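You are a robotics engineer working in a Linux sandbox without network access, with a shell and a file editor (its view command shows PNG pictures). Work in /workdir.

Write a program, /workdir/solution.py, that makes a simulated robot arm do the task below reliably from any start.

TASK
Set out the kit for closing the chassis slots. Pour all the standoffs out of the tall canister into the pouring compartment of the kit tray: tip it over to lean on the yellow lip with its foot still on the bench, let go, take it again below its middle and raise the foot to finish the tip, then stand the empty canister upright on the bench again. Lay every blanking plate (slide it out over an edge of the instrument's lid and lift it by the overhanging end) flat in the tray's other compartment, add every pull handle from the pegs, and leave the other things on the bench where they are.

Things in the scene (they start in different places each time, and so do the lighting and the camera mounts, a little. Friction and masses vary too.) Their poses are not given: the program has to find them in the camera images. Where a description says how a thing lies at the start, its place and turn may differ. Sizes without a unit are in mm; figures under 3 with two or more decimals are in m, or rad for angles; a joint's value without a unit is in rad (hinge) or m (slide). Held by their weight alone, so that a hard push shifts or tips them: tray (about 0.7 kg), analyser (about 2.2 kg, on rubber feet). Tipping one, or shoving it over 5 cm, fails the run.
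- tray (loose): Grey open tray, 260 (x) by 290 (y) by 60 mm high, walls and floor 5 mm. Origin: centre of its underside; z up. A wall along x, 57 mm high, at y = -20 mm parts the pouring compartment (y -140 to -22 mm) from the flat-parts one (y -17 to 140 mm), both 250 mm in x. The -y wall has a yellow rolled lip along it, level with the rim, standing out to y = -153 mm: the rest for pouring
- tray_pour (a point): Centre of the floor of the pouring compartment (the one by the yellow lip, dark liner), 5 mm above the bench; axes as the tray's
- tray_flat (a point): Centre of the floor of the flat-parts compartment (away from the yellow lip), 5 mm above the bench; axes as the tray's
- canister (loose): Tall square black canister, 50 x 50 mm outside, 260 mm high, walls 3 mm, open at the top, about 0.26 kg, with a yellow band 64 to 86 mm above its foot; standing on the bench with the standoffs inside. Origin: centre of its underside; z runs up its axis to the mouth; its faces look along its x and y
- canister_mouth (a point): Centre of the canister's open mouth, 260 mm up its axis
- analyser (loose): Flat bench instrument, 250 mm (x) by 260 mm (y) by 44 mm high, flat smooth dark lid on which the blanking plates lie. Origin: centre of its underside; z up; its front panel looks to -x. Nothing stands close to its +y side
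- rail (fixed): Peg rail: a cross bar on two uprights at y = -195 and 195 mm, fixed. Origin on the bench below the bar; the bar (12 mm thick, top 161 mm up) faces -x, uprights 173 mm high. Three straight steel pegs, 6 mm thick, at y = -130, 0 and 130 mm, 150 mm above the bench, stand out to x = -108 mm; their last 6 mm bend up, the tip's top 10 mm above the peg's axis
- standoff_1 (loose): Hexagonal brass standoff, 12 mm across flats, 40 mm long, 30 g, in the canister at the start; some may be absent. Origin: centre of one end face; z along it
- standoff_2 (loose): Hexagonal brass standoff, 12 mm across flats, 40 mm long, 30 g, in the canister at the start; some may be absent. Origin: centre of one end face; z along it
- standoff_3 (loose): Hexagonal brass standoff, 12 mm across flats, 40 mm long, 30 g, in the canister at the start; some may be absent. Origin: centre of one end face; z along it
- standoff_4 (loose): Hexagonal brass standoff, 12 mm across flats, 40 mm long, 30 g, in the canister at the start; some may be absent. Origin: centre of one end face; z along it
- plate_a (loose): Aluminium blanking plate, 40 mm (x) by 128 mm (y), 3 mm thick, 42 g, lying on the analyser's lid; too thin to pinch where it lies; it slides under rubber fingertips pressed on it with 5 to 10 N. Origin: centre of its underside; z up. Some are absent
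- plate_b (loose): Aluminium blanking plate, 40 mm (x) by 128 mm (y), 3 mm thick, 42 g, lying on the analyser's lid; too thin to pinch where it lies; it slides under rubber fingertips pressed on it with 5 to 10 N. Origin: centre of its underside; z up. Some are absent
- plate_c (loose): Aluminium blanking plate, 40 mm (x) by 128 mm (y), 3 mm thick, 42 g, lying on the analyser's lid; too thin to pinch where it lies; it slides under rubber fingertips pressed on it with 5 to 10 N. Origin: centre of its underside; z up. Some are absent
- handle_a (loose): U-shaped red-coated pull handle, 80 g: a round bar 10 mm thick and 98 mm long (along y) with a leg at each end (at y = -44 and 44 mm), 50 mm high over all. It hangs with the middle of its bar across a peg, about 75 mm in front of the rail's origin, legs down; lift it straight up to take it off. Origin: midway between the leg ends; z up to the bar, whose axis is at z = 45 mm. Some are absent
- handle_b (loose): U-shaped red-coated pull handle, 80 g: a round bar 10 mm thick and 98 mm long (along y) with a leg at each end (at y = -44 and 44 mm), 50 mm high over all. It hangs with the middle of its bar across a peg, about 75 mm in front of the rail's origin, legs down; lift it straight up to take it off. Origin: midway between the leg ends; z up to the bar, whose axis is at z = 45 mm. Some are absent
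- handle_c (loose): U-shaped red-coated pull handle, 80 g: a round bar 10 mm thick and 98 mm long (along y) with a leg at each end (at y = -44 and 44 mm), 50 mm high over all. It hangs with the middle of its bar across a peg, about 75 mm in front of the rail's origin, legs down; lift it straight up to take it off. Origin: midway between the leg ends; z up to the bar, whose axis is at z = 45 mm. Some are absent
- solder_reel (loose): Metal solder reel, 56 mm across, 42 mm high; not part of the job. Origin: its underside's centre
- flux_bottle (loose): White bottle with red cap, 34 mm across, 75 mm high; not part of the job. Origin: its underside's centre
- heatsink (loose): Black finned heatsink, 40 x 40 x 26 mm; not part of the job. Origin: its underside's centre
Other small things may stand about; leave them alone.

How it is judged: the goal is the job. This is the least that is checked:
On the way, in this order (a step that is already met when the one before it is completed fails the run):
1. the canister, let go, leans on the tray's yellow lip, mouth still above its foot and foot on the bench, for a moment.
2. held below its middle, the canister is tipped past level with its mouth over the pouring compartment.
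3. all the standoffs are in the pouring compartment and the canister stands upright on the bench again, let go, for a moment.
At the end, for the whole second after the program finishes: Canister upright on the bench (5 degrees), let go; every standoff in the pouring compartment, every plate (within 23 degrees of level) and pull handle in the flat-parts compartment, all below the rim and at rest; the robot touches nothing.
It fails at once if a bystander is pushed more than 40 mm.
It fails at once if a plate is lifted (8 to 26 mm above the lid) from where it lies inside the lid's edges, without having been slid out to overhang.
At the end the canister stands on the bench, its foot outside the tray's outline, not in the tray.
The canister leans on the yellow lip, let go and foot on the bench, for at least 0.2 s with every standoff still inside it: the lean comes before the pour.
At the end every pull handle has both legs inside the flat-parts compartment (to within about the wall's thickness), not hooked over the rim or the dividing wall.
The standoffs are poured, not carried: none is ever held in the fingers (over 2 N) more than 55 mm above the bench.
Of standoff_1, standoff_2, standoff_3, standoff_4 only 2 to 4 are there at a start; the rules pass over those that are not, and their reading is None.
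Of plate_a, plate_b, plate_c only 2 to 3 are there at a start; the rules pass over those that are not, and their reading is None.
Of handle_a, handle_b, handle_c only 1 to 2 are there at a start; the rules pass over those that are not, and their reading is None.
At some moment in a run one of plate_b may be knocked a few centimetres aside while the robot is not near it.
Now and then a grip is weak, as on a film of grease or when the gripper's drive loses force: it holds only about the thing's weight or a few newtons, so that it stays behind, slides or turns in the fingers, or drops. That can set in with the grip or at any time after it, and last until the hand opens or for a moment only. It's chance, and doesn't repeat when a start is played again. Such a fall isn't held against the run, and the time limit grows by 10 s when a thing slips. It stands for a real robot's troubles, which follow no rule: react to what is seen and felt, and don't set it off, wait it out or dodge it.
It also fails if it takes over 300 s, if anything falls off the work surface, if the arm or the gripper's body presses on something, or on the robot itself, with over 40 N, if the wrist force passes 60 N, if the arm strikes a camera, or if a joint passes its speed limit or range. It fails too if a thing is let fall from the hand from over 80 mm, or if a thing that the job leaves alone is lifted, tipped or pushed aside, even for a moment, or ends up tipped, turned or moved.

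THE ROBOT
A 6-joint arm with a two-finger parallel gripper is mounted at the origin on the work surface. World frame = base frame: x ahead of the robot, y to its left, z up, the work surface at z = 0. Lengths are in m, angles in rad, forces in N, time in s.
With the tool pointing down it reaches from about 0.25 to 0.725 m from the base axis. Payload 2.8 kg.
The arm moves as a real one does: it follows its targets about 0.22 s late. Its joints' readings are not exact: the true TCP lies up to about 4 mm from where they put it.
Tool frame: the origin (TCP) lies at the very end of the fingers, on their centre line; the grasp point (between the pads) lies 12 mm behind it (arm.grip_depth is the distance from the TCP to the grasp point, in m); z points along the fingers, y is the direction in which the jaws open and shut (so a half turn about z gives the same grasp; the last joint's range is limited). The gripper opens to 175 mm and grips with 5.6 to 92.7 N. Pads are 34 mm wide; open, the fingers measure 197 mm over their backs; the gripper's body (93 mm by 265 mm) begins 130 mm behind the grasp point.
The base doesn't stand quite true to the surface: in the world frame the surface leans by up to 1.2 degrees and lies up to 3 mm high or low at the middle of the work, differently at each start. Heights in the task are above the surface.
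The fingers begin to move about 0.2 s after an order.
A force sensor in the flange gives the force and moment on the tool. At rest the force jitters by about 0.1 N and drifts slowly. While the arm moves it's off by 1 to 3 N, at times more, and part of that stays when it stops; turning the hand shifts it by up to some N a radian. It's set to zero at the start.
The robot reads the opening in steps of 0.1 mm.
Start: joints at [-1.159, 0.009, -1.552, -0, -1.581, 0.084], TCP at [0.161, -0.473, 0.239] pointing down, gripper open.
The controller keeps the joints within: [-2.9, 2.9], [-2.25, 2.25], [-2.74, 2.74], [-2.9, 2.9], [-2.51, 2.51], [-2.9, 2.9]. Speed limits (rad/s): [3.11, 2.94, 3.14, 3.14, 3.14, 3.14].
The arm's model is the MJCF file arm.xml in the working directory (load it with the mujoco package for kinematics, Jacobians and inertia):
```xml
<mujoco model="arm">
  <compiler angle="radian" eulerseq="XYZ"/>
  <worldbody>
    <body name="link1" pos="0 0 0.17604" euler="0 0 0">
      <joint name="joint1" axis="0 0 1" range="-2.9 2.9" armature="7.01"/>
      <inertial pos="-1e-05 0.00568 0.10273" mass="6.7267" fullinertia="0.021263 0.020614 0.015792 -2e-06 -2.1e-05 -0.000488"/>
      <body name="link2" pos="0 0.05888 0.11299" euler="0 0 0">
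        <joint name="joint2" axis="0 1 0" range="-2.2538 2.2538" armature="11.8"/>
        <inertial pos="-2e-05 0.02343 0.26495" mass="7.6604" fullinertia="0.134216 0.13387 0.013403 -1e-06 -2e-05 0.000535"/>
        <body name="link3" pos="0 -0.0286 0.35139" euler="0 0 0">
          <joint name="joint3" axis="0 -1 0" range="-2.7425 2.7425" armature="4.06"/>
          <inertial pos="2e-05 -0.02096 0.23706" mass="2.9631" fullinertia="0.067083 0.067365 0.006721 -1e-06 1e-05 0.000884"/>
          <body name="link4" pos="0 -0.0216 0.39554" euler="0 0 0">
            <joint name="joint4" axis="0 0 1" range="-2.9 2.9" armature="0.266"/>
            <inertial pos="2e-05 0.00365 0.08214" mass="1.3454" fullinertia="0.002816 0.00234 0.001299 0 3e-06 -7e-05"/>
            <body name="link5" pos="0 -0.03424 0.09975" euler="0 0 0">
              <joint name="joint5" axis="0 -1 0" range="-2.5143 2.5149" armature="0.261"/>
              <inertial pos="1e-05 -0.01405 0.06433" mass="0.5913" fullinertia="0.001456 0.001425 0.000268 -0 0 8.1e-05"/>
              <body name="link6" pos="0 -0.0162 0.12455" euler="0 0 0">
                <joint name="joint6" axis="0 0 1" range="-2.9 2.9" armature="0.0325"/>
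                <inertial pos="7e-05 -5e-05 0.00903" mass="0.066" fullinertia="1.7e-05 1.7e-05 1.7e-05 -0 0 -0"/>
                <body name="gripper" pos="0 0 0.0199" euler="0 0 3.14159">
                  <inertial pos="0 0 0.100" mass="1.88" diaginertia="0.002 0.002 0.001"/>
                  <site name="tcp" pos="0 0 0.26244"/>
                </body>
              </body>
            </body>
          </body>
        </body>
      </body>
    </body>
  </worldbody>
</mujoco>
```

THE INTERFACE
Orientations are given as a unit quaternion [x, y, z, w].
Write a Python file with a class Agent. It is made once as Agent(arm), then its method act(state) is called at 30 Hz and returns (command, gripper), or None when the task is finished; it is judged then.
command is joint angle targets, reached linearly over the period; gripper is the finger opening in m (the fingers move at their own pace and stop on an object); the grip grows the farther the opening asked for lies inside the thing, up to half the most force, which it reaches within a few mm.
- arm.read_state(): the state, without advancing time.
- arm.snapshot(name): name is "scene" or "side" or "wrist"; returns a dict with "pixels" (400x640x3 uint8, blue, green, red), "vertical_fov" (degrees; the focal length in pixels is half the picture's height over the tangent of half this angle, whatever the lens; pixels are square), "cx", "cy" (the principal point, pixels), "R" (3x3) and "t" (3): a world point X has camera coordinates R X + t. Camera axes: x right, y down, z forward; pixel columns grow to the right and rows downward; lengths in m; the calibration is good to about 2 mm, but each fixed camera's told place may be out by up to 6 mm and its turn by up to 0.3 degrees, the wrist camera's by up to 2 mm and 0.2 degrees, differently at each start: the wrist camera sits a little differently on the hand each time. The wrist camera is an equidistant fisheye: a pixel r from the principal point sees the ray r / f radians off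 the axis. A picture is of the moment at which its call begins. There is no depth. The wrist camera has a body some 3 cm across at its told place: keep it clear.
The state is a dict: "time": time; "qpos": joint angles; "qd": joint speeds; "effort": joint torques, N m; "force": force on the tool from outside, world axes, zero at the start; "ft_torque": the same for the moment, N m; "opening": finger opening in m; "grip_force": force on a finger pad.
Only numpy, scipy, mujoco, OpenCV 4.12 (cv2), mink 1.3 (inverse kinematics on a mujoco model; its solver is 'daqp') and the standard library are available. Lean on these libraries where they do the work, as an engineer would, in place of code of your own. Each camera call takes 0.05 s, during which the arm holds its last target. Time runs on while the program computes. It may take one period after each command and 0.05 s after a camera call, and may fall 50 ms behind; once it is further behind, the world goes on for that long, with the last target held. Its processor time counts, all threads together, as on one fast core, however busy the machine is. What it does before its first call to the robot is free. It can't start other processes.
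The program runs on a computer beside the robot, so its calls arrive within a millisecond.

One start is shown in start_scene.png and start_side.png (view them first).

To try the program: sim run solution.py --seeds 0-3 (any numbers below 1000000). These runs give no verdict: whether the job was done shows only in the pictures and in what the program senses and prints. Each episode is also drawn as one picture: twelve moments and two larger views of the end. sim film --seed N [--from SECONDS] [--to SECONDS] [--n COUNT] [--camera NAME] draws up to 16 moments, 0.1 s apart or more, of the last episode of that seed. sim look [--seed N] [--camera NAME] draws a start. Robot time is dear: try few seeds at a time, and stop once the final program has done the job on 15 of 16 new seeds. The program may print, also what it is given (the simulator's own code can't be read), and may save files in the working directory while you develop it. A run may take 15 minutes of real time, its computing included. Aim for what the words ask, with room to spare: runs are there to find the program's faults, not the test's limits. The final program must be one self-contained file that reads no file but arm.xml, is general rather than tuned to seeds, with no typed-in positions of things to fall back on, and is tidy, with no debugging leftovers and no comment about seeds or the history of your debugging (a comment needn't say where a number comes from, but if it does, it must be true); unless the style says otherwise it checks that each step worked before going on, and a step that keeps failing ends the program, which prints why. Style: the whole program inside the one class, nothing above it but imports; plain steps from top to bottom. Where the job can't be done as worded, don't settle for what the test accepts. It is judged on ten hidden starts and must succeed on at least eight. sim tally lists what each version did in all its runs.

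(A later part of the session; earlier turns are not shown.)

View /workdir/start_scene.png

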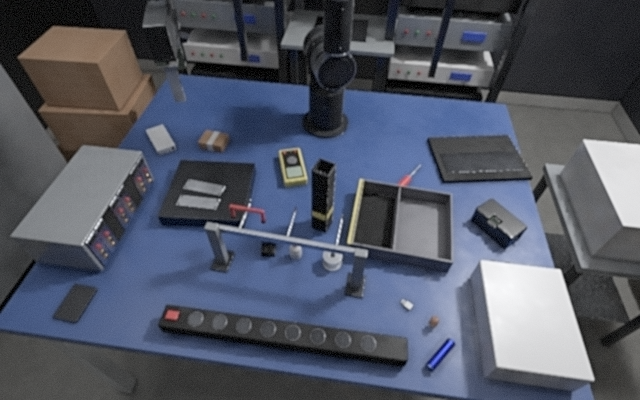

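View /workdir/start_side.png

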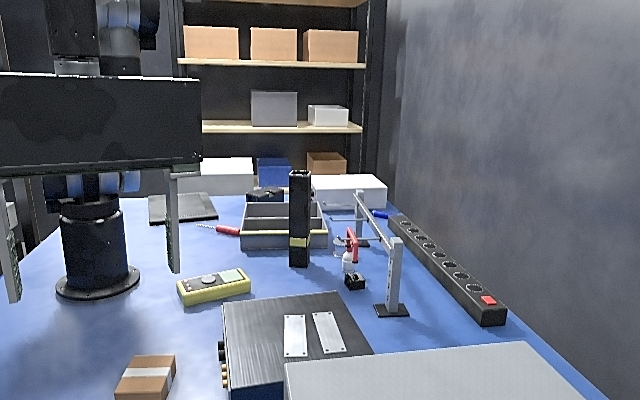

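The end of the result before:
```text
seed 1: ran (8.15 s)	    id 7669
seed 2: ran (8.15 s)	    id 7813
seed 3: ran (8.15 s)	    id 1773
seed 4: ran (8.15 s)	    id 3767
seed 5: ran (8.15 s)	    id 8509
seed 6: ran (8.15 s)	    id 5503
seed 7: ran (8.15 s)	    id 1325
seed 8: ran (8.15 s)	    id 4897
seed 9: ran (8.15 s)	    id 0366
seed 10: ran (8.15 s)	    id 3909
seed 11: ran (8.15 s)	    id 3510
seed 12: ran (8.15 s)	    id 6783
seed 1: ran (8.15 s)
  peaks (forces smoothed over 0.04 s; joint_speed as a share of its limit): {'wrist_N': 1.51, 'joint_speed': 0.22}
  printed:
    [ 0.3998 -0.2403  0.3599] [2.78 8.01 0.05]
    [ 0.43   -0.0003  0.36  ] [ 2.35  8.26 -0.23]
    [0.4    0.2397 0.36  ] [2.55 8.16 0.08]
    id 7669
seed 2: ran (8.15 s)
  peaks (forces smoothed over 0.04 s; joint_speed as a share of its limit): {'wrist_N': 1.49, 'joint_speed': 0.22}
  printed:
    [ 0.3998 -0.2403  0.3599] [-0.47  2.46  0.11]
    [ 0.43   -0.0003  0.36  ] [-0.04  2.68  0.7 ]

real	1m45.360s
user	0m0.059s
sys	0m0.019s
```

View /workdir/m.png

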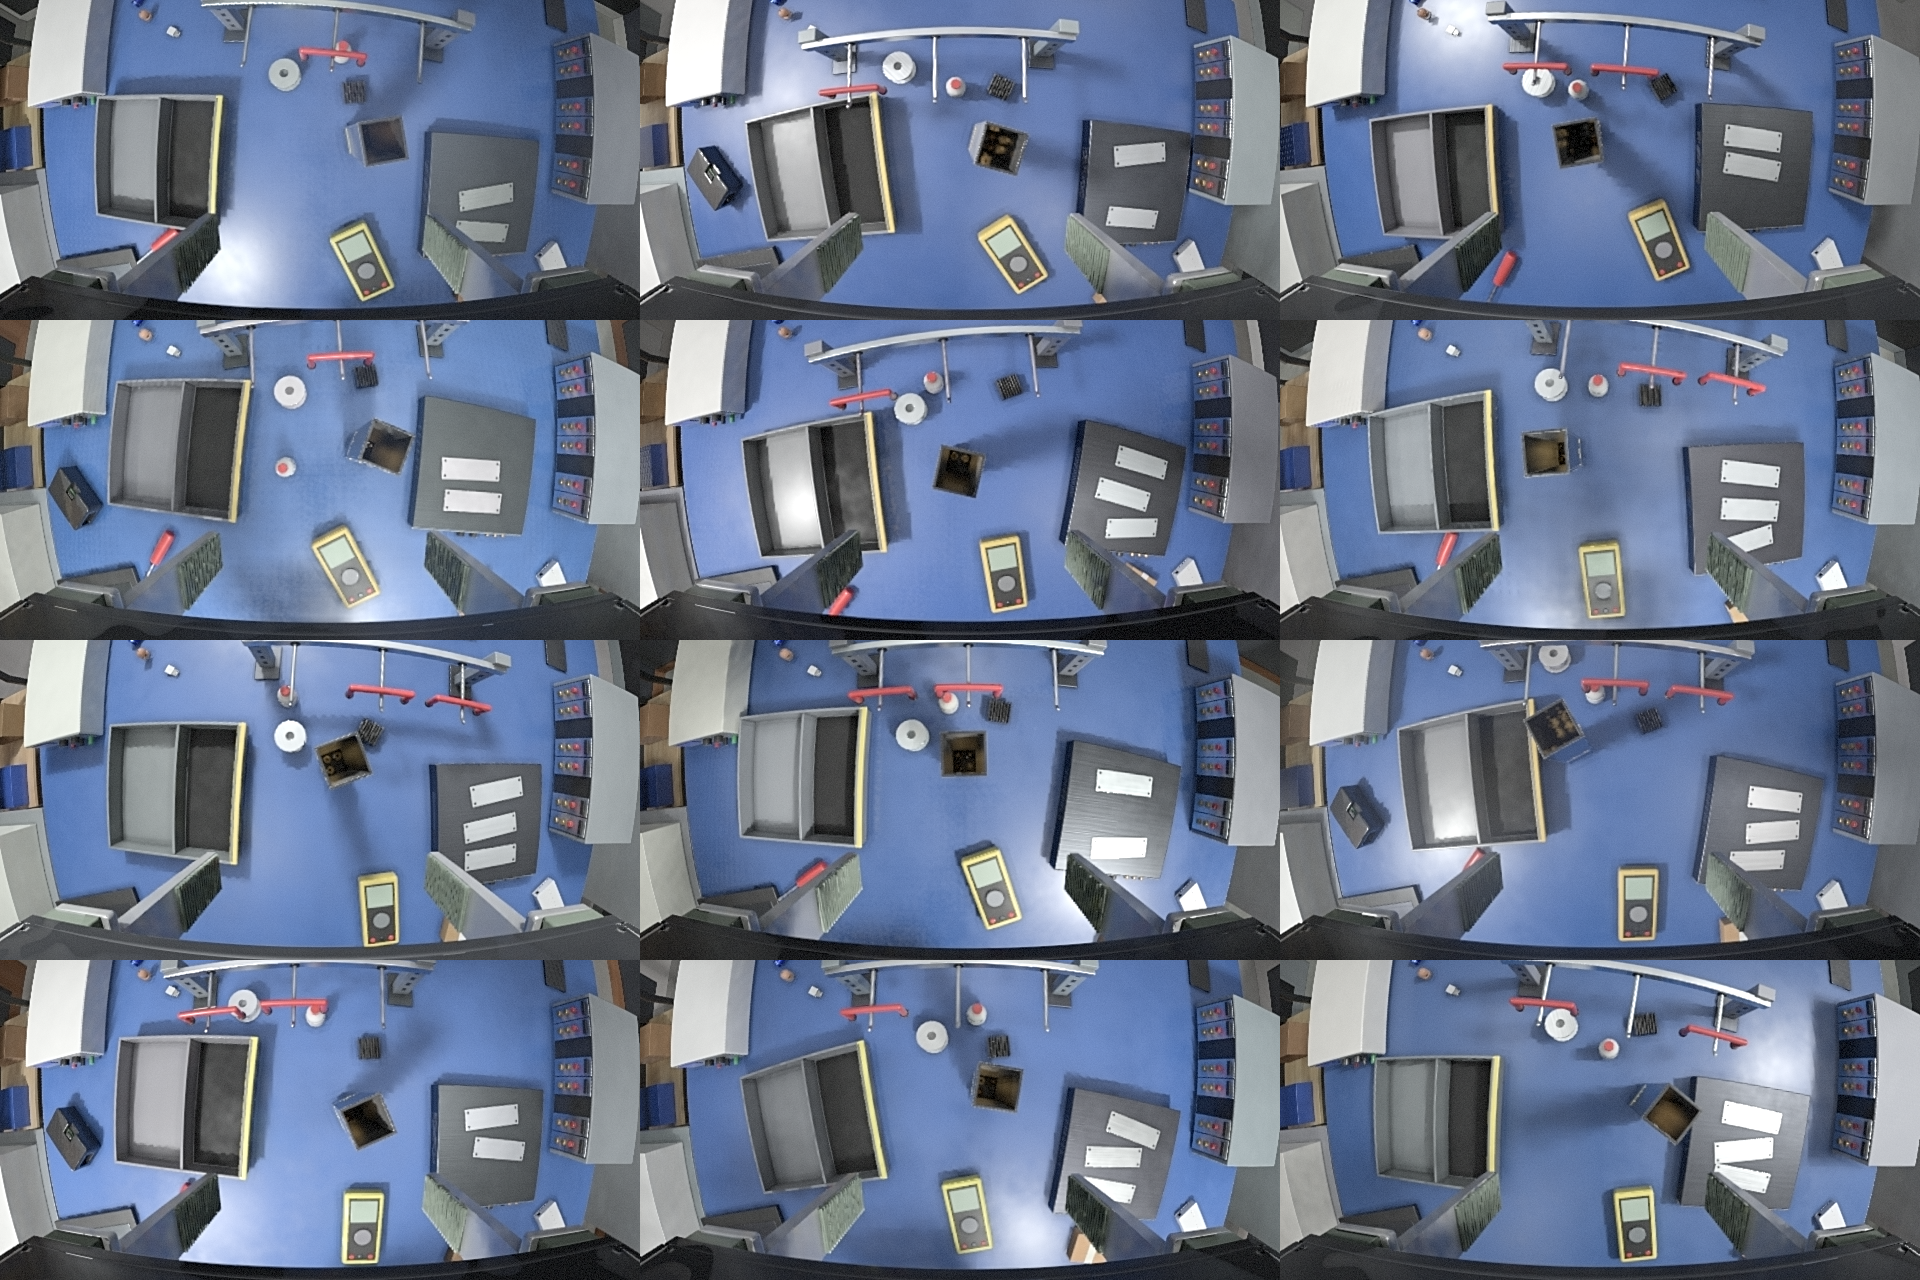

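```bash
cd /workdir; cat > dev/vis.py <<'E'
import numpy as np, cv2, pickle, time
from scipy.optimize import differential_evolution
from scipy.spatial.transform import Rotation
cv2.setNumThreads(1)
class V:
    def prep(s,d,opening=0.175):
        v=dict(img=d['pixels'],R=np.array(d['R']),t=np.array(d['t']),fisheye=d['name']=='wrist',c=np.array([d['cx'],d['cy']]))
        v['f']=200/np.tan(np.radians(d['vertical_fov'])/2); v['eye']=-v['R'].T@v['t']
        ok=np.ones((400,640),np.uint8)
        if v['fisheye']:
            T=d['T']
            boxes=[((-.05,.05),(-.14,.14),(-.16,-.138))]+[((-.02,.02),(k*(opening/2-.003),k*(opening/2+.016)),(-.142,.003)) for k in(-1,1)]
            for b in boxes:
                P=np.stack(np.meshgrid(*[np.linspace(*r,5) for r in b]),-1).reshape(-1,3)
                cv2.fillConvexPoly(ok,cv2.convexHull(s.project(v,P@T[:3,:3].T+T[:3,3]).astype(np.int32)),0)
        v['ok']=ok
        return v
    def project(s,v,X):
        P=X@v['R'].T+v['t']
        if v['fisheye']:
            r=np.hypot(P[...,0],P[...,1])+1e-9
            k=np.arctan2(r,P[...,2])/r
        else: k=1/np.maximum(P[...,2],1e-3)
        return (v['c']+v['f']*P[...,:2]*k[...,None]).astype(np.float32)
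    def ortho(s,v,z,lo=(0.15,-0.6),hi=(0.8,0.6),res=0.002):
        x,y=np.meshgrid(np.arange(lo[0],hi[0],res),np.arange(lo[1],hi[1],res),indexing='ij')
        uv=s.project(v,np.stack([x,y,0*x+z],-1))
        return cv2.remap(v['img'],uv,None,cv2.INTER_LINEAR)*cv2.remap(v['ok'],uv,None,cv2.INTER_NEAREST)[...,None]
if __name__=='__main__':
    s=V(); out=[]
    for k in (4,9):
        D=pickle.load(open(f'dev/d1/s{k}.pkl','rb'))
        vs=[s.prep(d) for d in D]
        out.append(np.vstack([np.hstack([s.ortho(v,0)[::-1,::-1] for v in vs[2:5]]),np.hstack([s.ortho(vs[i],0)[::-1,::-1] for i in (0,5,6)])]))
    cv2.imwrite('m.png',np.vstack(out))
E
python dev/vis.py
```

View /workdir/m.png

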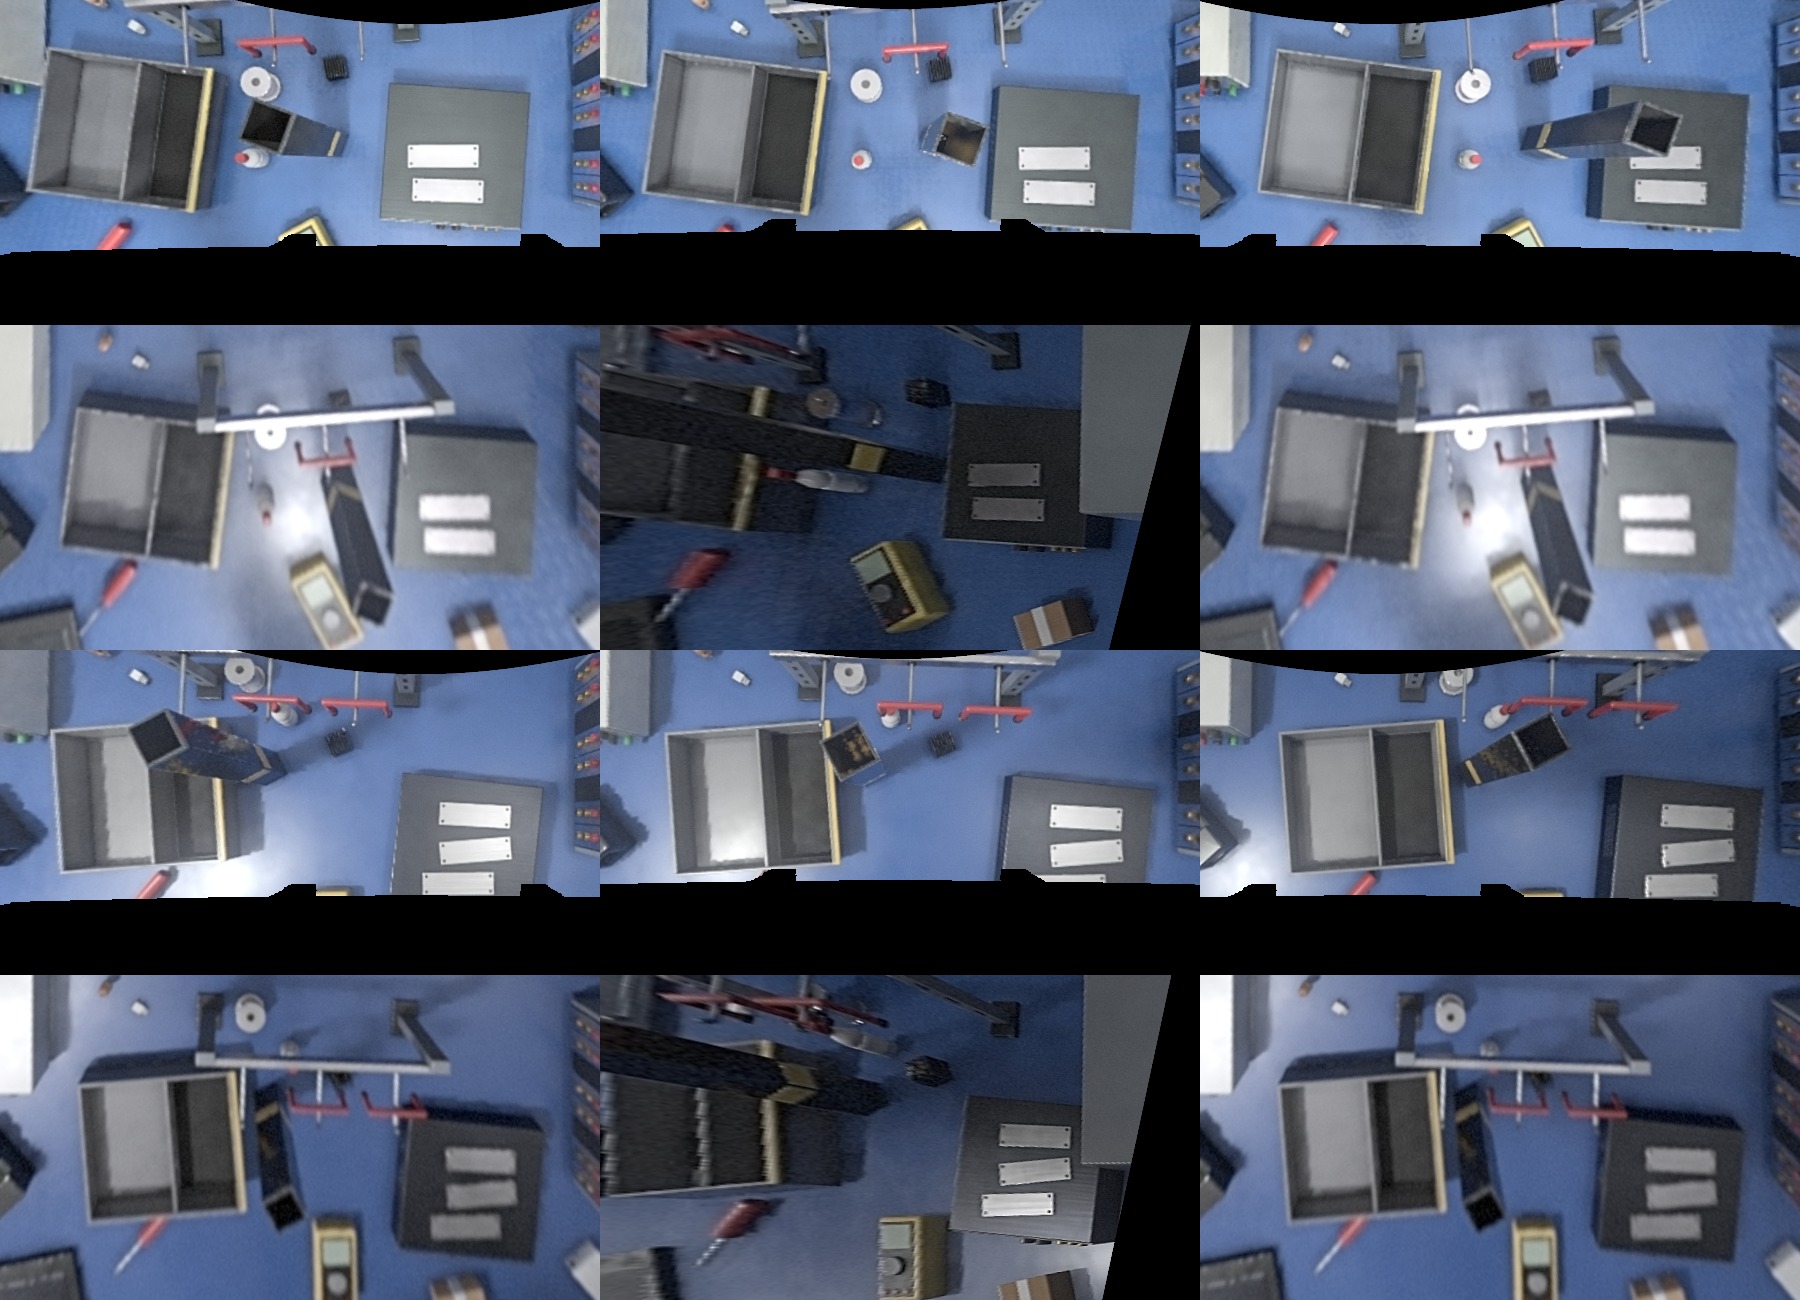

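```bash
cd /workdir; cat > dev/vis.py <<'E'
import numpy as np, cv2, pickle, time
from scipy.optimize import differential_evolution
from scipy.spatial.transform import Rotation
cv2.setNumThreads(1)
class V:
    def __init__(self):
        rect=self.rectangle
        self.TRAY = (rect("edge", .130, -.145, .145, .060)[:3] + rect("edge", .125, -.140, .140, .060)[:3]
             + [("edge", (-.125, y, .057), (.125, y, .057)) for y in (-.0225, -.0175)]
             + [("edge", (-.128, -.153, .056), (.128, -.153, .056))]
             + [("yellow", (-.125, y, .058), (.125, y, .058)) for y in (-.149, -.145)])
        self.LID = rect("edge", .125, -.130, .130, .044)
        self.PLATE = rect("bright", .020, -.064, .064, .003)
        self.RAIL = ([("edge", (x, -.18, .158), (x, .18, .158)) for x in (-.006, .006)]
             + [("edge", (-.105, y + d, .150), (-.01, y + d, .150)) for y in (-.13, 0, .13) for d in (-.003, .003)])
        self.HANDLE = ([("red", (0, -.046, .045), (0, .046, .045))] + [("red", (0, y, .004), (0, y, .045)) for y in (-.044, .044)])
        self.CAN = rect("edge", .025, -.025, .025, .260) + rect("edge", .022, -.022, .022, .260)
        for k in range(4):
            turn = Rotation.from_euler("z", k * np.pi / 2).apply
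            n, n2 = turn([1, 0, 0]), turn([0, 1, 0])
            self.CAN += [("edge", turn([.025, .025, 0]), turn([.025, .025, .26]), n, n2)]
            self.CAN += [("edge", turn([.025, -.025, z]), turn([.025, .025, z]), n, n) for z in (0, .064, .086)]
            self.CAN += [("yellow", turn([.025, -.022, z]), turn([.025, .022, z]), n, n) for z in (.071, .079)]
    @staticmethod
    def rectangle(kind, hx, y0, y1, z):
        c = [(hx, y0, z), (hx, y1, z), (-hx, y1, z), (-hx, y0, z)]
        return [(kind, c[i], c[(i + 1) % 4]) for i in range(4)]
    def prep(s,d,opening=0.175):
        v=dict(img=d['pixels'],R=np.array(d['R']),t=np.array(d['t']),fisheye=d['name']=='wrist',c=np.array([d['cx'],d['cy']]))
        v['f']=200/np.tan(np.radians(d['vertical_fov'])/2); v['eye']=-v['R'].T@v['t']
        ok=np.ones((400,640),np.uint8)
        if v['fisheye']:
            T=d['T']
            boxes=[((-.05,.022),(-.14,.14),(-.16,-.138))]+[((-.02,.02),(k*(opening/2-.003),k*(opening/2+.016)),(-.142,.003)) for k in(-1,1)]
            for b in boxes:
                P=np.stack(np.meshgrid(*[np.linspace(*r,5) for r in b]),-1).reshape(-1,3)
                cv2.fillConvexPoly(ok,cv2.convexHull(s.project(v,P@T[:3,:3].T+T[:3,3]).astype(np.int32)),0)
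        v['ok']=ok
        v['img']=v['img'].astype(np.float32)*(110/np.percentile(v['img'][ok>0].max(-1),50))
        v['cue']=s.cues(v['img'],ok)
        return v
    def cues(self,img,ok):
        img=cv2.GaussianBlur(img,(0,0),0.6)
        gx,gy=(cv2.Scharr(img,-1,*d,scale=1/32) for d in ((1,0),(0,1)))
        ones=np.full((1,3),1/3)
        e=np.dstack([cv2.transform(gx*gx-gy*gy,ones),cv2.transform(2*gx*gy,ones)])
        m=np.sqrt(cv2.magnitude(e[...,0].copy(),e[...,1].copy()))[...,None]+1e-3
        g=np.dstack([gx[...,2],gy[...,2]])
        b,gr,r=cv2.split(img); top=np.maximum(np.maximum(b,gr),r)+15
        cue=dict(edge=e/(m*(m+8)),bright=g/(np.hypot(g[...,:1],g[...,1:])+12),
            yellow=np.clip((np.minimum(r,gr)-b)/top/0.3,0,1)[...,None],
            red=np.clip((r-np.maximum(b,gr))/top/0.6,0,1)[...,None],
            blue=((b-r)/top)[...,None])
        inside=cv2.erode(ok,np.ones((5,5)))[...,None]
        return {k:c*inside for k,c in cue.items()}
    def project(s,v,X):
        P=X@v['R'].T+v['t']
        if v['fisheye']:
            r=np.hypot(P[...,0],P[...,1])+1e-9
            k=np.arctan2(r,P[...,2])/r
        else: k=1/np.maximum(P[...,2],1e-3)
        return (v['c']+v['f']*P[...,:2]*k[...,None]).astype(np.float32)
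    @staticmethod
    def pattern(kind,d):
        d=d/(np.hypot(d[...,:1],d[...,1:])+1e-9); x,y=d[...,0],d[...,1]
        if kind=='edge': return np.stack([y*y-x*x,-2*x*y],-1)
        if kind=='bright': return np.stack([y,-x],-1)
        return np.ones_like(x)[...,None]
    def scan(self,model,views,centre,half,yaws,base=0,res=0.003):
        """score[yaw,row,col]; cols +x, rows -y"""
        lines=[l for l in model if abs(l[1][2]-l[2][2])<1e-6]
        pad=int(max(np.hypot(*p[:2]) for l in lines for p in l[1:3])/res)+3
        nx,ny=(int(h/res)+pad for h in half)
        x,y=np.meshgrid(centre[0]+res*np.arange(-nx,nx+1),centre[1]-res*np.arange(-ny,ny+1))
        score=0
        for kind,z in {(l[0],round(l[1][2],2)) for l in lines}:
            total,count=0,0
            for v in views:
                uv=self.project(v,np.dstack([x,y,0*x+base+z]))
                ok=cv2.remap(v['ok'],uv,None,cv2.INTER_NEAREST)
                total=total+self.cues(cv2.remap(v['img'],uv,None,cv2.INTER_LINEAR),ok)[kind]; count=count+ok
            field=total/np.maximum(count,1)[...,None].astype(np.float32)
            maps=[]
            for yaw in yaws:
                to_px=np.array([[np.cos(yaw),-np.sin(yaw),0],[-np.sin(yaw),-np.cos(yaw),0]])/res
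                tpl=np.zeros((2*pad+1,2*pad+1,field.shape[2]),np.float32)
                for l in lines:
                    if (l[0],round(l[1][2],2))==(kind,z):
                        a,b=to_px@l[1]+pad,to_px@l[2]+pad
                        p=np.rint(np.linspace(a,b,int(np.linalg.norm(b-a))+1)).astype(int)
                        np.add.at(tpl,(p[:,1],p[:,0]),self.pattern(kind,b-a))
                maps.append(cv2.matchTemplate(field,tpl,cv2.TM_CCORR))
            score=score+np.array(maps)
        score=score*res/sum(np.linalg.norm(np.subtract(l[1],l[2])) for l in lines)
        best=score.max(0); arg=score.argmax(0)
        i,j=np.nonzero(best==cv2.dilate(best,np.ones((7,7))))
        o=np.argsort(-best[i,j])[:12]
        return [(best[a,b],np.array([x[a+pad,b+pad],y[a+pad,b+pad],base,yaws[arg[a,b]],0,0])) for a,b in zip(i[o],j[o])]
    def scorer(self,model,views,n=8):
        groups={}
        for l in model:
            a,b=np.array(l[1]),np.array(l[2]); k=int(np.clip(np.linalg.norm(b-a)/0.012,5,12))
            for u in (np.arange(k)+.5)/k:
                groups.setdefault(l[0],[]).append([a+u*(b-a),a+(u+.02)*(b-a),*(l[3:] or [np.zeros(3)]*2)])
        groups={k:np.array(g) for k,g in groups.items()}
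        N=sum(len(g) for g in groups.values())*len(views)
        def score(poses):
            R=Rotation.from_euler('ZXY',poses[:,3:]).as_matrix(); tot=0
            for kind,g in groups.items():
                X=[g[:,i]@R.transpose(0,2,1)+poses[:,None,:3] for i in (0,1)]
                for v in views:
                    a,b=(self.project(v,x) for x in X)
                    eye=((v['eye']-poses[:,:3])[:,None]@R)[:,0]
                    seen=np.maximum(*(eye@g[:,i].T-(g[:,0]*g[:,i]).sum(1) for i in (2,3)))>=0
                    c=cv2.remap(v['cue'][kind],a,None,cv2.INTER_LINEAR).reshape(*seen.shape,-1)
                    tot=tot+((c*self.pattern(kind,b-a)).sum(-1)*seen).sum(1)
            return tot/N
        return score
    def fit(self,model,views,guess,span):
        score=self.scorer(model,views); free=np.flatnonzero(span)
        def poses(u):
            p=np.tile(guess,(u.shape[1],1)); p[:,free]+=u.T*np.array(span)[free]; return p
        r=differential_evolution(lambda u:-score(poses(u)),[(-1,1)]*len(free),x0=np.zeros(len(free)),popsize=12,maxiter=30,tol=0.002,seed=0,polish=False,vectorized=True,updating='deferred')
        return -r.fun,poses(r.x[:,None])[0]
    def draw(self,img,v,model,pose,col,k=1):
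        R=Rotation.from_euler('ZXY',pose[3:]).as_matrix()
        for l in model:
            p=self.project(v,np.linspace(l[1],l[2],12)@R.T+pose[:3])
            cv2.polylines(img,[np.int32(((p+.5)*k-.5)*16)],False,col,1,cv2.LINE_AA,4)
if __name__=='__main__':
    import sys
    np.set_printoptions(precision=4,suppress=True,linewidth=200)
    s=V(); out=[]
    for k in range(1,13):
        D=pickle.load(open(f'dev/d1/s{k}.pkl','rb'))
        t0=time.process_time()
        vs=[s.prep(d) for d in D]; W=vs[2:5]; A=W+[vs[0]]
        Y=np.radians(np.arange(-30,31,2.)); res=[]
        print('seed',k)
        def go(name,model,views,fv,yaws,span,c=(0.5,0),h=(0.25,0.5),base=0,n=1):
            t=time.process_time()
            C=s.scan(model,views,c,h,yaws,base)
            t1=time.process_time()
            for q in C[:n]:
                sc,p=s.fit(model,fv,q[1],span); res.append((model,p))
                print('  %-7s'%name,np.round([c[0] for c in C[:4]],2),'%.2f'%sc,p[:4],'%.2f %.2f'%(t1-t,time.process_time()-t1))
            return C,p
        sp=[.008,.008,.01,.04,0,0]
        go('tray',s.TRAY,A,W,Y,sp)
        _,p=go('lid',s.LID,A,W[:2],Y,sp)
        go('can',s.CAN,A,W,np.radians(np.arange(-45,45,6.)),[.008,.008,.01,.15,0,0])
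        go('rail',s.RAIL,A,A,Y,sp,c=(.55,0),h=(.25,.3))
        go('plate',s.PLATE,W[:1],W[:1],np.radians(np.arange(-90,90,3.)),[.005,.005,0,.06,0,0],c=p[:2],h=(.14,.14),base=p[2]+.044,n=4)
        go('handle',s.HANDLE,A,W,Y,[.008,.008,.01,.2,0,0],base=.113,n=1)
        im=D[3]['pixels'].copy()
        for m,p in res: s.draw(im,vs[3],m,p,(0,255,0))
        out.append(im[:320])
    cv2.imwrite('m.png',np.vstack([np.hstack(out[i:i+3]) for i in (0,3,6,9)]))
E
OMP_NUM_THREADS=1 OPENBLAS_NUM_THREADS=1 python dev/vis.py
```

View /workdir/m.png

```text
seed 1
Traceback (most recent call last):
  File "/workdir/dev/vis.py", line 149, in <module>
    go('tray',s.TRAY,A,W,Y,sp)
    ~~^^^^^^^^^^^^^^^^^^^^^^^^
  File "/workdir/dev/vis.py", line 142, in go
    C=s.scan(model,views,c,h,yaws,base)
  File "/workdir/dev/vis.py", line 92, in scan
    maps.append(cv2.matchTemplate(field,tpl,cv2.TM_CCORR))
                ~~~~~~~~~~~~~~~~~^^^^^^^^^^^^^^^^^^^^^^^^
cv2.error: OpenCV(4.12.0) /io/opencv/modules/imgproc/src/templmatch.cpp:1168: error: (-215:Assertion failed) (depth == CV_8U || depth == CV_32F) && type == _templ.type() && _img.dims() <= 2 in function 'matchTemplate'
```

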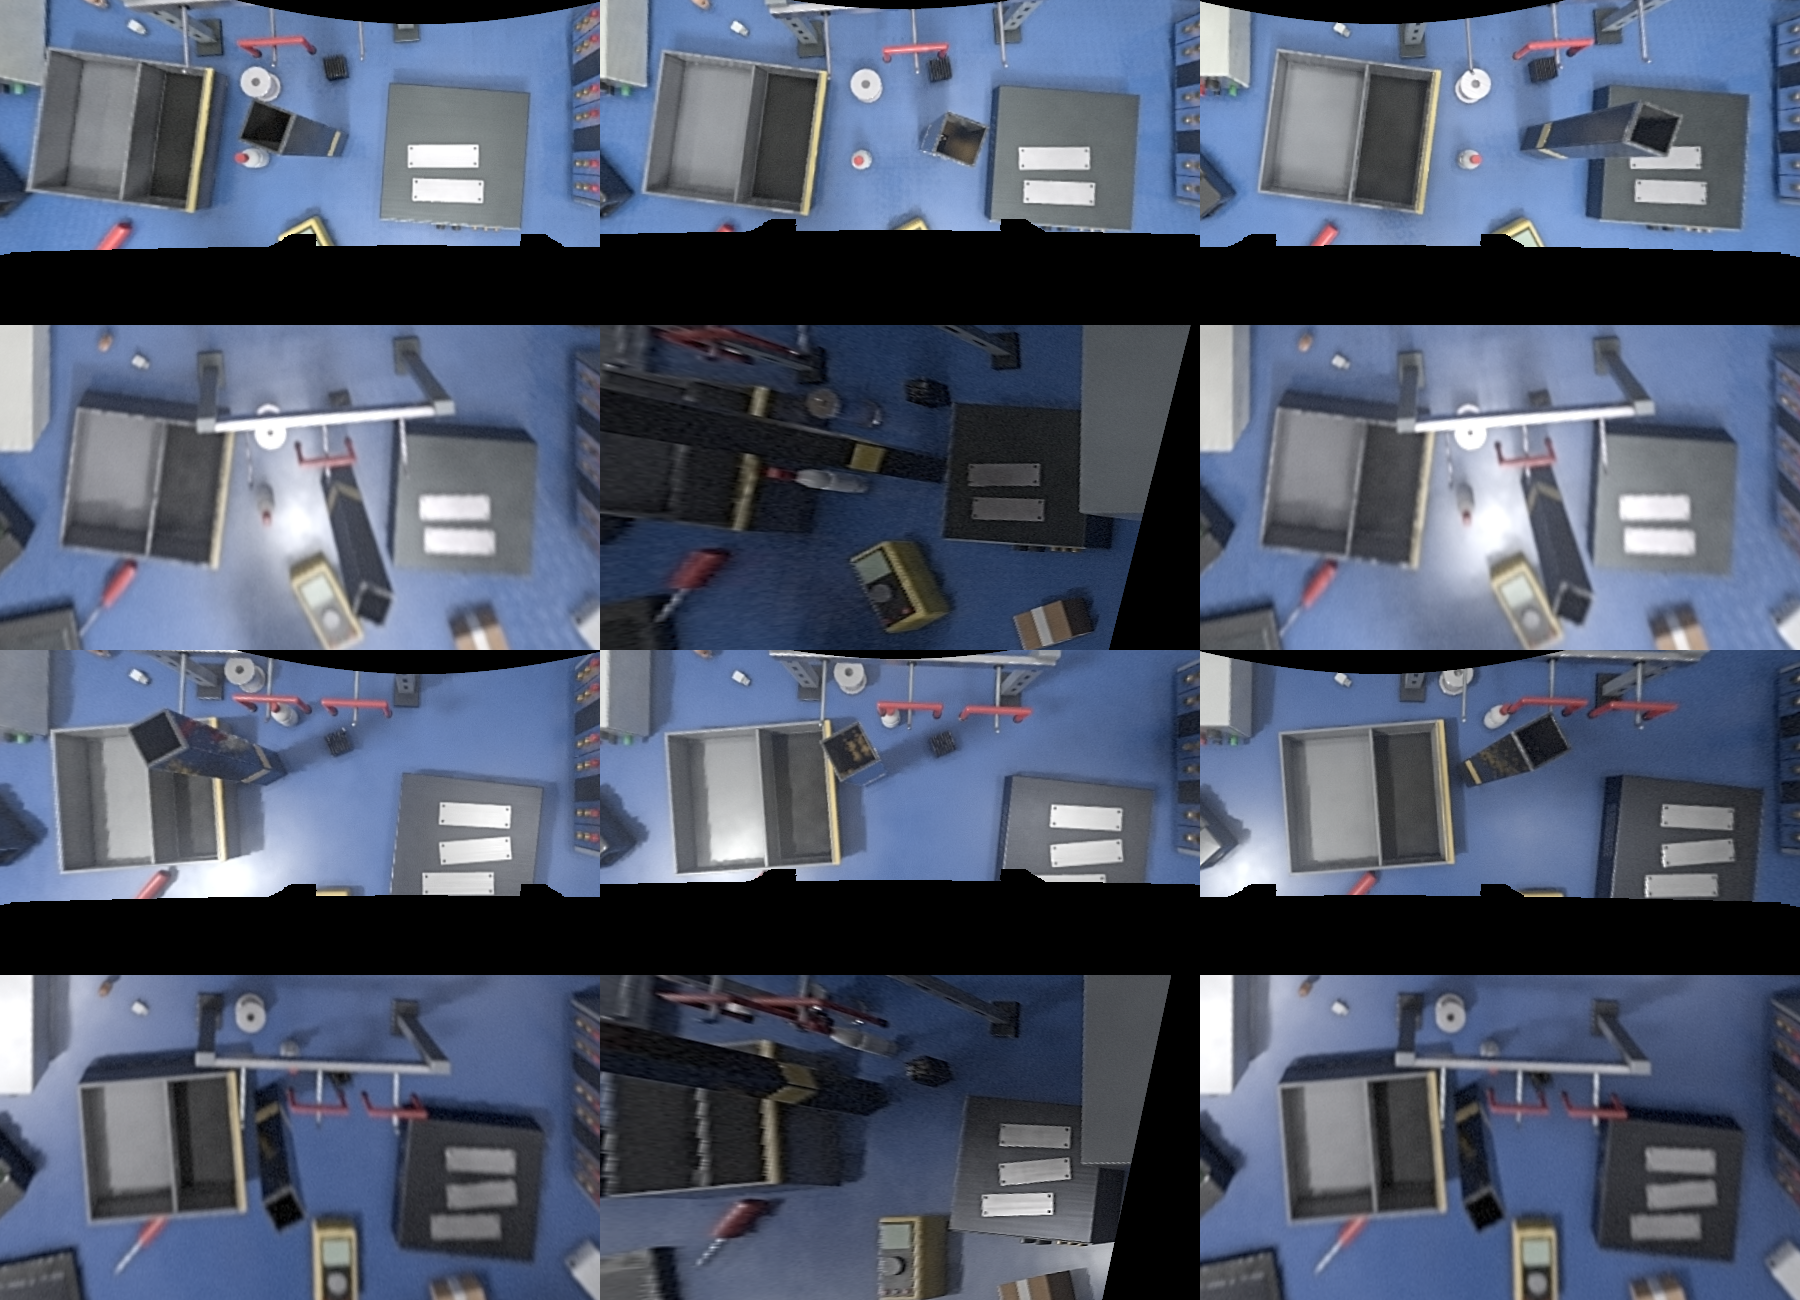

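```bash
cd /workdir; sed -i "s|\*(110/np.percentile(v\['img'\]\[ok>0\].max(-1),50))|*float(150/np.percentile(v['img'][ok>0].max(-1),60))|" dev/vis.py; export OMP_NUM_THREADS=1 OPENBLAS_NUM_THREADS=1; python dev/vis.py
```

```text
seed 1
  tray    [0.59 0.39 0.26 0.24] 0.65 [ 0.4665  0.3479  0.0019 -0.114 ] 1.21 0.23
  lid     [0.49 0.38 0.36 0.35] 0.48 [ 0.4633  0.3363  0.0081 -0.1166] 0.79 0.09
  can     [0.23 0.13 0.12 0.12] 0.27 [ 0.5    -0.0664  0.0026  0.2032] 1.32 0.34
  rail    [0.42 0.29 0.28 0.28] 0.41 [ 0.7071 -0.0206 -0.0047 -0.0974] 1.05 0.17
  plate   [0.42 0.39 0.38 0.38] 0.41 [0.5231 0.2143 0.0521 1.4486] 0.27 0.03
  plate   [0.42 0.39 0.38 0.38] 0.40 [0.5367 0.3447 0.0521 1.4464] 0.27 0.05
  plate   [0.42 0.39 0.38 0.38] 0.38 [0.3852 0.2312 0.0521 1.4389] 0.27 0.07
  plate   [0.42 0.39 0.38 0.38] 0.34 [0.4142 0.2023 0.0521 1.4461] 0.27 0.11
  handle  [0.46 0.15 0.15 0.13] 0.49 [ 0.6254 -0.0138  0.1139 -0.0877] 0.18 0.07
seed 2
  tray    [0.6  0.29 0.28 0.26] 0.64 [0.4397 0.2939 0.0036 0.0935] 1.17 0.19
  lid     [0.42 0.41 0.4  0.27] 0.40 [ 0.4136 -0.3665 -0.0049 -0.0216] 0.77 0.10
  can     [0.28 0.15 0.13 0.11] 0.27 [ 0.493  -0.0399  0.0008 -0.2095] 1.25 0.24
  rail    [0.6  0.45 0.38 0.34] 0.58 [0.6589 0.0434 0.0059 0.0129] 1.10 0.17
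  plate   [0.73 0.72 0.39 0.21] 0.76 [ 0.4813 -0.3586  0.0391  0.1443] 0.27 0.04
  plate   [0.73 0.72 0.39 0.21] 0.74 [ 0.3469 -0.3551  0.0391 -0.085 ] 0.27 0.08
  plate   [0.73 0.72 0.39 0.21] 0.39 [ 0.4751 -0.3022  0.0391  0.0846] 0.27 0.12
  plate   [0.73 0.72 0.39 0.21] 0.20 [ 0.3146 -0.3539  0.0391 -0.0119] 0.27 0.17
  handle  [0.53 0.17 0.16 0.13] 0.56 [0.5786 0.1702 0.1144 0.0095] 0.18 0.05
seed 3
  tray    [0.6  0.3  0.28 0.25] 0.62 [0.4353 0.355  0.0007 0.0021] 1.13 0.18
  lid     [0.44 0.44 0.31 0.26] 0.44 [ 0.449  -0.3148 -0.0096  0.0218] 0.74 0.12
  can     [0.27 0.14 0.12 0.12] 0.23 [0.499  0.0291 0.0011 0.1955] 1.25 0.43
  rail    [0.54 0.4  0.32 0.32] 0.57 [ 0.6788 -0.0348  0.0021 -0.0703] 1.02 0.17
  plate   [0.76 0.73 0.42 0.29] 0.73 [ 0.4517 -0.2943  0.0344 -0.1235] 0.27 0.04
  plate   [0.76 0.73 0.42 0.29] 0.71 [ 0.5083 -0.2922  0.0344 -0.0666] 0.27 0.09
  plate   [0.76 0.73 0.42 0.29] 0.38 [ 0.5113 -0.2463  0.0344 -0.0612] 0.27 0.13
  plate   [0.76 0.73 0.42 0.29] 0.27 [ 0.5066 -0.3762  0.0344  0.0143] 0.27 0.17
  handle  [0.55 0.51 0.39 0.12] 0.59 [ 0.6014 -0.0305  0.1121 -0.0636] 0.17 0.06
seed 4
  tray    [0.52 0.23 0.19 0.19] 0.61 [ 0.5318  0.2974  0.003  -0.1316] 1.28 0.22
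  lid     [0.42 0.37 0.35 0.32] 0.52 [ 0.4879 -0.305   0.0064 -0.0699] 0.79 0.10
  can     [0.18 0.13 0.12 0.12] 0.26 [ 0.5166 -0.0705  0.0049 -0.3383] 1.25 0.43
  rail    [0.42 0.29 0.29 0.29] 0.36 [ 0.7191 -0.0198  0.0055  0.0631] 1.07 0.18
  plate   [0.75 0.73 0.45 0.4 ] 0.76 [ 0.4864 -0.2832  0.0504  0.0012] 0.31 0.04
  plate   [0.75 0.73 0.45 0.4 ] 0.75 [ 0.4236 -0.2917  0.0504 -0.0385] 0.31 0.08
  plate   [0.75 0.73 0.45 0.4 ] 0.42 [ 0.4863 -0.2427  0.0504  0.0002] 0.31 0.13
  plate   [0.75 0.73 0.45 0.4 ] 0.39 [ 0.426  -0.2383  0.0504 -0.0572] 0.31 0.17
  handle  [0.37 0.12 0.11 0.1 ] 0.51 [ 0.6517 -0.0253  0.1195  0.0719] 0.18 0.07
seed 5
  tray    [0.55 0.3  0.28 0.23] 0.60 [0.445  0.3069 0.0051 0.0826] 1.10 0.23
  lid     [0.43 0.38 0.38 0.38] 0.45 [ 0.4384 -0.3422 -0.0083 -0.1321] 0.72 0.10
  can     [0.27 0.14 0.14 0.13] 0.27 [ 0.4894  0.0077  0.0014 -0.1808] 1.26 0.32
  rail    [0.52 0.39 0.33 0.31] 0.52 [0.6879 0.0319 0.0024 0.1021] 1.20 0.16
  plate   [0.76 0.74 0.73 0.46] 0.75 [ 0.5042 -0.3631  0.0357 -0.1767] 0.26 0.03
  plate   [0.76 0.74 0.73 0.46] 0.76 [ 0.4369 -0.3213  0.0357 -0.215 ] 0.26 0.08
  plate   [0.76 0.74 0.73 0.46] 0.76 [ 0.3675 -0.352   0.0357 -0.0014] 0.26 0.11
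  plate   [0.76 0.74 0.73 0.46] 0.43 [ 0.3674 -0.3965  0.0357 -0.0015] 0.26 0.14
  handle  [0.47 0.14 0.14 0.12] 0.51 [0.5962 0.152  0.1159 0.0892] 0.18 0.07
seed 6
  tray    [0.53 0.29 0.23 0.21] 0.65 [0.4945 0.3522 0.0082 0.0293] 1.23 0.24
  lid     [0.49 0.44 0.39 0.34] 0.46 [ 0.4102 -0.2938  0.0044  0.1187] 0.77 0.11
  can     [0.25 0.18 0.15 0.12] 0.23 [0.5101 0.0652 0.0087 0.0795] 1.33 0.28
  rail    [0.53 0.35 0.35 0.35] 0.42 [ 0.7097 -0.0784  0.0058 -0.1051] 1.11 0.20
  plate   [0.79 0.78 0.77 0.35] 0.78 [ 0.4076 -0.2869  0.0484 -0.0329] 0.28 0.03
  plate   [0.79 0.78 0.77 0.35] 0.77 [ 0.341  -0.2815  0.0484  0.2667] 0.28 0.07
  plate   [0.79 0.78 0.77 0.35] 0.78 [ 0.4782 -0.2831  0.0484 -0.0541] 0.28 0.10
  plate   [0.79 0.78 0.77 0.35] 0.33 [ 0.4752 -0.3512  0.0484 -0.0256] 0.28 0.14
  handle  [0.58 0.51 0.11 0.1 ] 0.63 [ 0.6259 -0.2007  0.1149 -0.1081] 0.18 0.07
seed 7
  tray    [0.57 0.33 0.23 0.22] 0.66 [ 0.4861  0.3022  0.008  -0.1035] 1.09 0.18
  lid     [0.48 0.47 0.41 0.34] 0.46 [ 0.4175 -0.349  -0.0046  0.084 ] 0.72 0.10
  can     [0.27 0.14 0.12 0.12] 0.24 [ 0.524  -0.0204  0.0035  0.3821] 1.24 0.29
  rail    [0.45 0.32 0.31 0.3 ] 0.39 [ 0.7057 -0.0857  0.0043 -0.0626] 1.06 0.21
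  plate   [0.76 0.76 0.73 0.39] 0.77 [ 0.4863 -0.3494  0.0394  0.2338] 0.28 0.03
  plate   [0.76 0.76 0.73 0.39] 0.76 [ 0.4111 -0.3407  0.0394  0.222 ] 0.28 0.07
  plate   [0.76 0.76 0.73 0.39] 0.76 [ 0.3482 -0.3496  0.0394  0.1355] 0.28 0.11
  plate   [0.76 0.76 0.73 0.39] 0.36 [ 0.4985 -0.4024  0.0394  0.2225] 0.28 0.15
  handle  [0.59 0.5  0.38 0.22] 0.56 [ 0.6257 -0.2137  0.1132 -0.0446] 0.18 0.10
seed 8
  tray    [0.56 0.24 0.19 0.18] 0.63 [ 0.515   0.3348  0.0035 -0.0721] 1.13 0.22
  lid     [0.44 0.44 0.32 0.26] 0.46 [ 0.5137  0.3314  0.01   -0.0732] 0.85 0.15
  can     [0.29 0.14 0.14 0.12] 0.28 [0.5308 0.0002 0.0038 0.0587] 1.29 0.27
  rail    [0.47 0.33 0.32 0.32] 0.41 [ 0.7137 -0.0064  0.004   0.0026] 1.21 0.24
  plate   [0.37 0.36 0.33 0.33] 0.37 [0.439  0.2106 0.054  1.4918] 0.26 0.04
  plate   [0.37 0.36 0.33 0.33] 0.36 [0.5752 0.2028 0.054  1.4881] 0.26 0.07
  plate   [0.37 0.36 0.33 0.33] 0.38 [0.4376 0.1884 0.054  1.4726] 0.26 0.11
  plate   [0.37 0.36 0.33 0.33] 0.30 [0.4764 0.2081 0.054  1.4776] 0.26 0.14
  handle  [0.56 0.5  0.34 0.22] 0.62 [0.6338 0.123  0.1134 0.0096] 0.17 0.06
seed 9
  tray    [0.58 0.29 0.26 0.23] 0.58 [ 0.5033  0.2675 -0.0004  0.0727] 1.07 0.23
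  lid     [0.44 0.37 0.37 0.3 ] 0.39 [ 0.4102 -0.3237  0.0053 -0.1104] 0.74 0.12
  can     [0.22 0.2  0.16 0.13] 0.24 [0.56   0.0553 0.0035 0.5314] 1.22 0.41
  rail    [0.49 0.35 0.3  0.3 ] 0.43 [ 0.7115 -0.0183  0.0049 -0.0354] 1.01 0.21
  plate   [0.77 0.76 0.74 0.45] 0.77 [ 0.4697 -0.3414  0.0493 -0.056 ] 0.31 0.04
  plate   [0.77 0.76 0.74 0.45] 0.76 [ 0.405  -0.3423  0.0493  0.0797] 0.31 0.06
  plate   [0.77 0.76 0.74 0.45] 0.75 [ 0.3445 -0.3112  0.0493  0.008 ] 0.31 0.09
  plate   [0.77 0.76 0.74 0.45] 0.41 [ 0.4079 -0.3879  0.0493  0.0568] 0.31 0.13
  handle  [0.44 0.37 0.25 0.1 ] 0.51 [ 0.6344 -0.1463  0.1159 -0.0346] 0.12 0.05
seed 10
  tray    [0.62 0.39 0.23 0.22] 0.67 [ 0.496   0.2819  0.0061 -0.111 ] 1.08 0.18
  lid     [0.48 0.47 0.43 0.36] 0.51 [ 0.4909  0.2727  0.0008 -0.1192] 0.69 0.10
  can     [0.22 0.14 0.13 0.13] 0.27 [ 0.4776 -0.0485  0.0016  0.4464] 1.07 0.22
  rail    [0.43 0.32 0.31 0.29] 0.37 [ 0.712   0.0435  0.0022 -0.0076] 1.01 0.19
  plate   [0.4  0.39 0.37 0.37] 0.39 [0.5535 0.1523 0.0448 1.465 ] 0.27 0.03
  plate   [0.4  0.39 0.37 0.37] 0.39 [0.4124 0.1692 0.0448 1.4486] 0.27 0.07
  plate   [0.4  0.39 0.37 0.37] 0.38 [0.5685 0.2864 0.0448 1.4585] 0.27 0.10
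  plate   [0.4  0.39 0.37 0.37] 0.37 [ 0.6022  0.189   0.0448 -0.1228] 0.27 0.14
  handle  [0.46 0.41 0.3  0.3 ] 0.55 [ 0.6377  0.1738  0.118  -0.0144] 0.17 0.07
seed 11
  tray    [0.5  0.22 0.2  0.2 ] 0.57 [ 0.4586  0.3148 -0.0067  0.1473] 1.06 0.23
  lid     [0.5  0.41 0.38 0.36] 0.42 [ 0.3838 -0.3214 -0.0005 -0.1291] 0.67 0.10
  can     [0.29 0.2  0.17 0.16] 0.25 [ 0.5162 -0.0385 -0.0003 -0.1142] 1.29 0.28
  rail    [0.5  0.37 0.34 0.32] 0.48 [ 0.711   0.0075  0.003  -0.0111] 1.08 0.16
  plate   [0.74 0.74 0.71 0.46] 0.75 [ 0.4467 -0.3421  0.0435 -0.2787] 0.21 0.04
  plate   [0.74 0.74 0.71 0.46] 0.75 [ 0.3922 -0.3005  0.0435 -0.0091] 0.21 0.07
  plate   [0.74 0.74 0.71 0.46] 0.70 [ 0.3218 -0.2947  0.0435 -0.1728] 0.21 0.11
  plate   [0.74 0.74 0.71 0.46] 0.44 [ 0.3926 -0.2574  0.0435 -0.0134] 0.21 0.13
  handle  [0.47 0.14 0.13 0.08] 0.57 [ 0.64    0.1376  0.1112 -0.0127] 0.15 0.05
seed 12
  tray    [0.54 0.26 0.22 0.21] 0.59 [ 0.4658  0.3517  0.0022 -0.0992] 1.21 0.25
  lid     [0.43 0.4  0.31 0.26] 0.39 [ 0.4583  0.3482 -0.0059 -0.0734] 0.68 0.10
  can     [0.24 0.2  0.17 0.16] 0.28 [ 0.4875 -0.0768  0.0048 -0.647 ] 1.20 0.42
  rail    [0.51 0.41 0.33 0.33] 0.52 [ 0.6949 -0.0513  0.0094 -0.1616] 1.01 0.20
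  plate   [0.44 0.44 0.43 0.43] 0.38 [0.4218 0.2098 0.0381 1.4573] 0.28 0.03
  plate   [0.44 0.44 0.43 0.43] 0.39 [0.3951 0.2146 0.0381 1.4963] 0.28 0.06
  plate   [0.44 0.44 0.43 0.43] 0.37 [0.4179 0.2131 0.0381 1.5181] 0.28 0.10
  plate   [0.44 0.44 0.43 0.43] 0.38 [0.4608 0.2081 0.0381 1.4692] 0.28 0.13
  handle  [0.54 0.52 0.19 0.18] 0.56 [ 0.6435  0.0881  0.1176 -0.1695] 0.19 0.08
```

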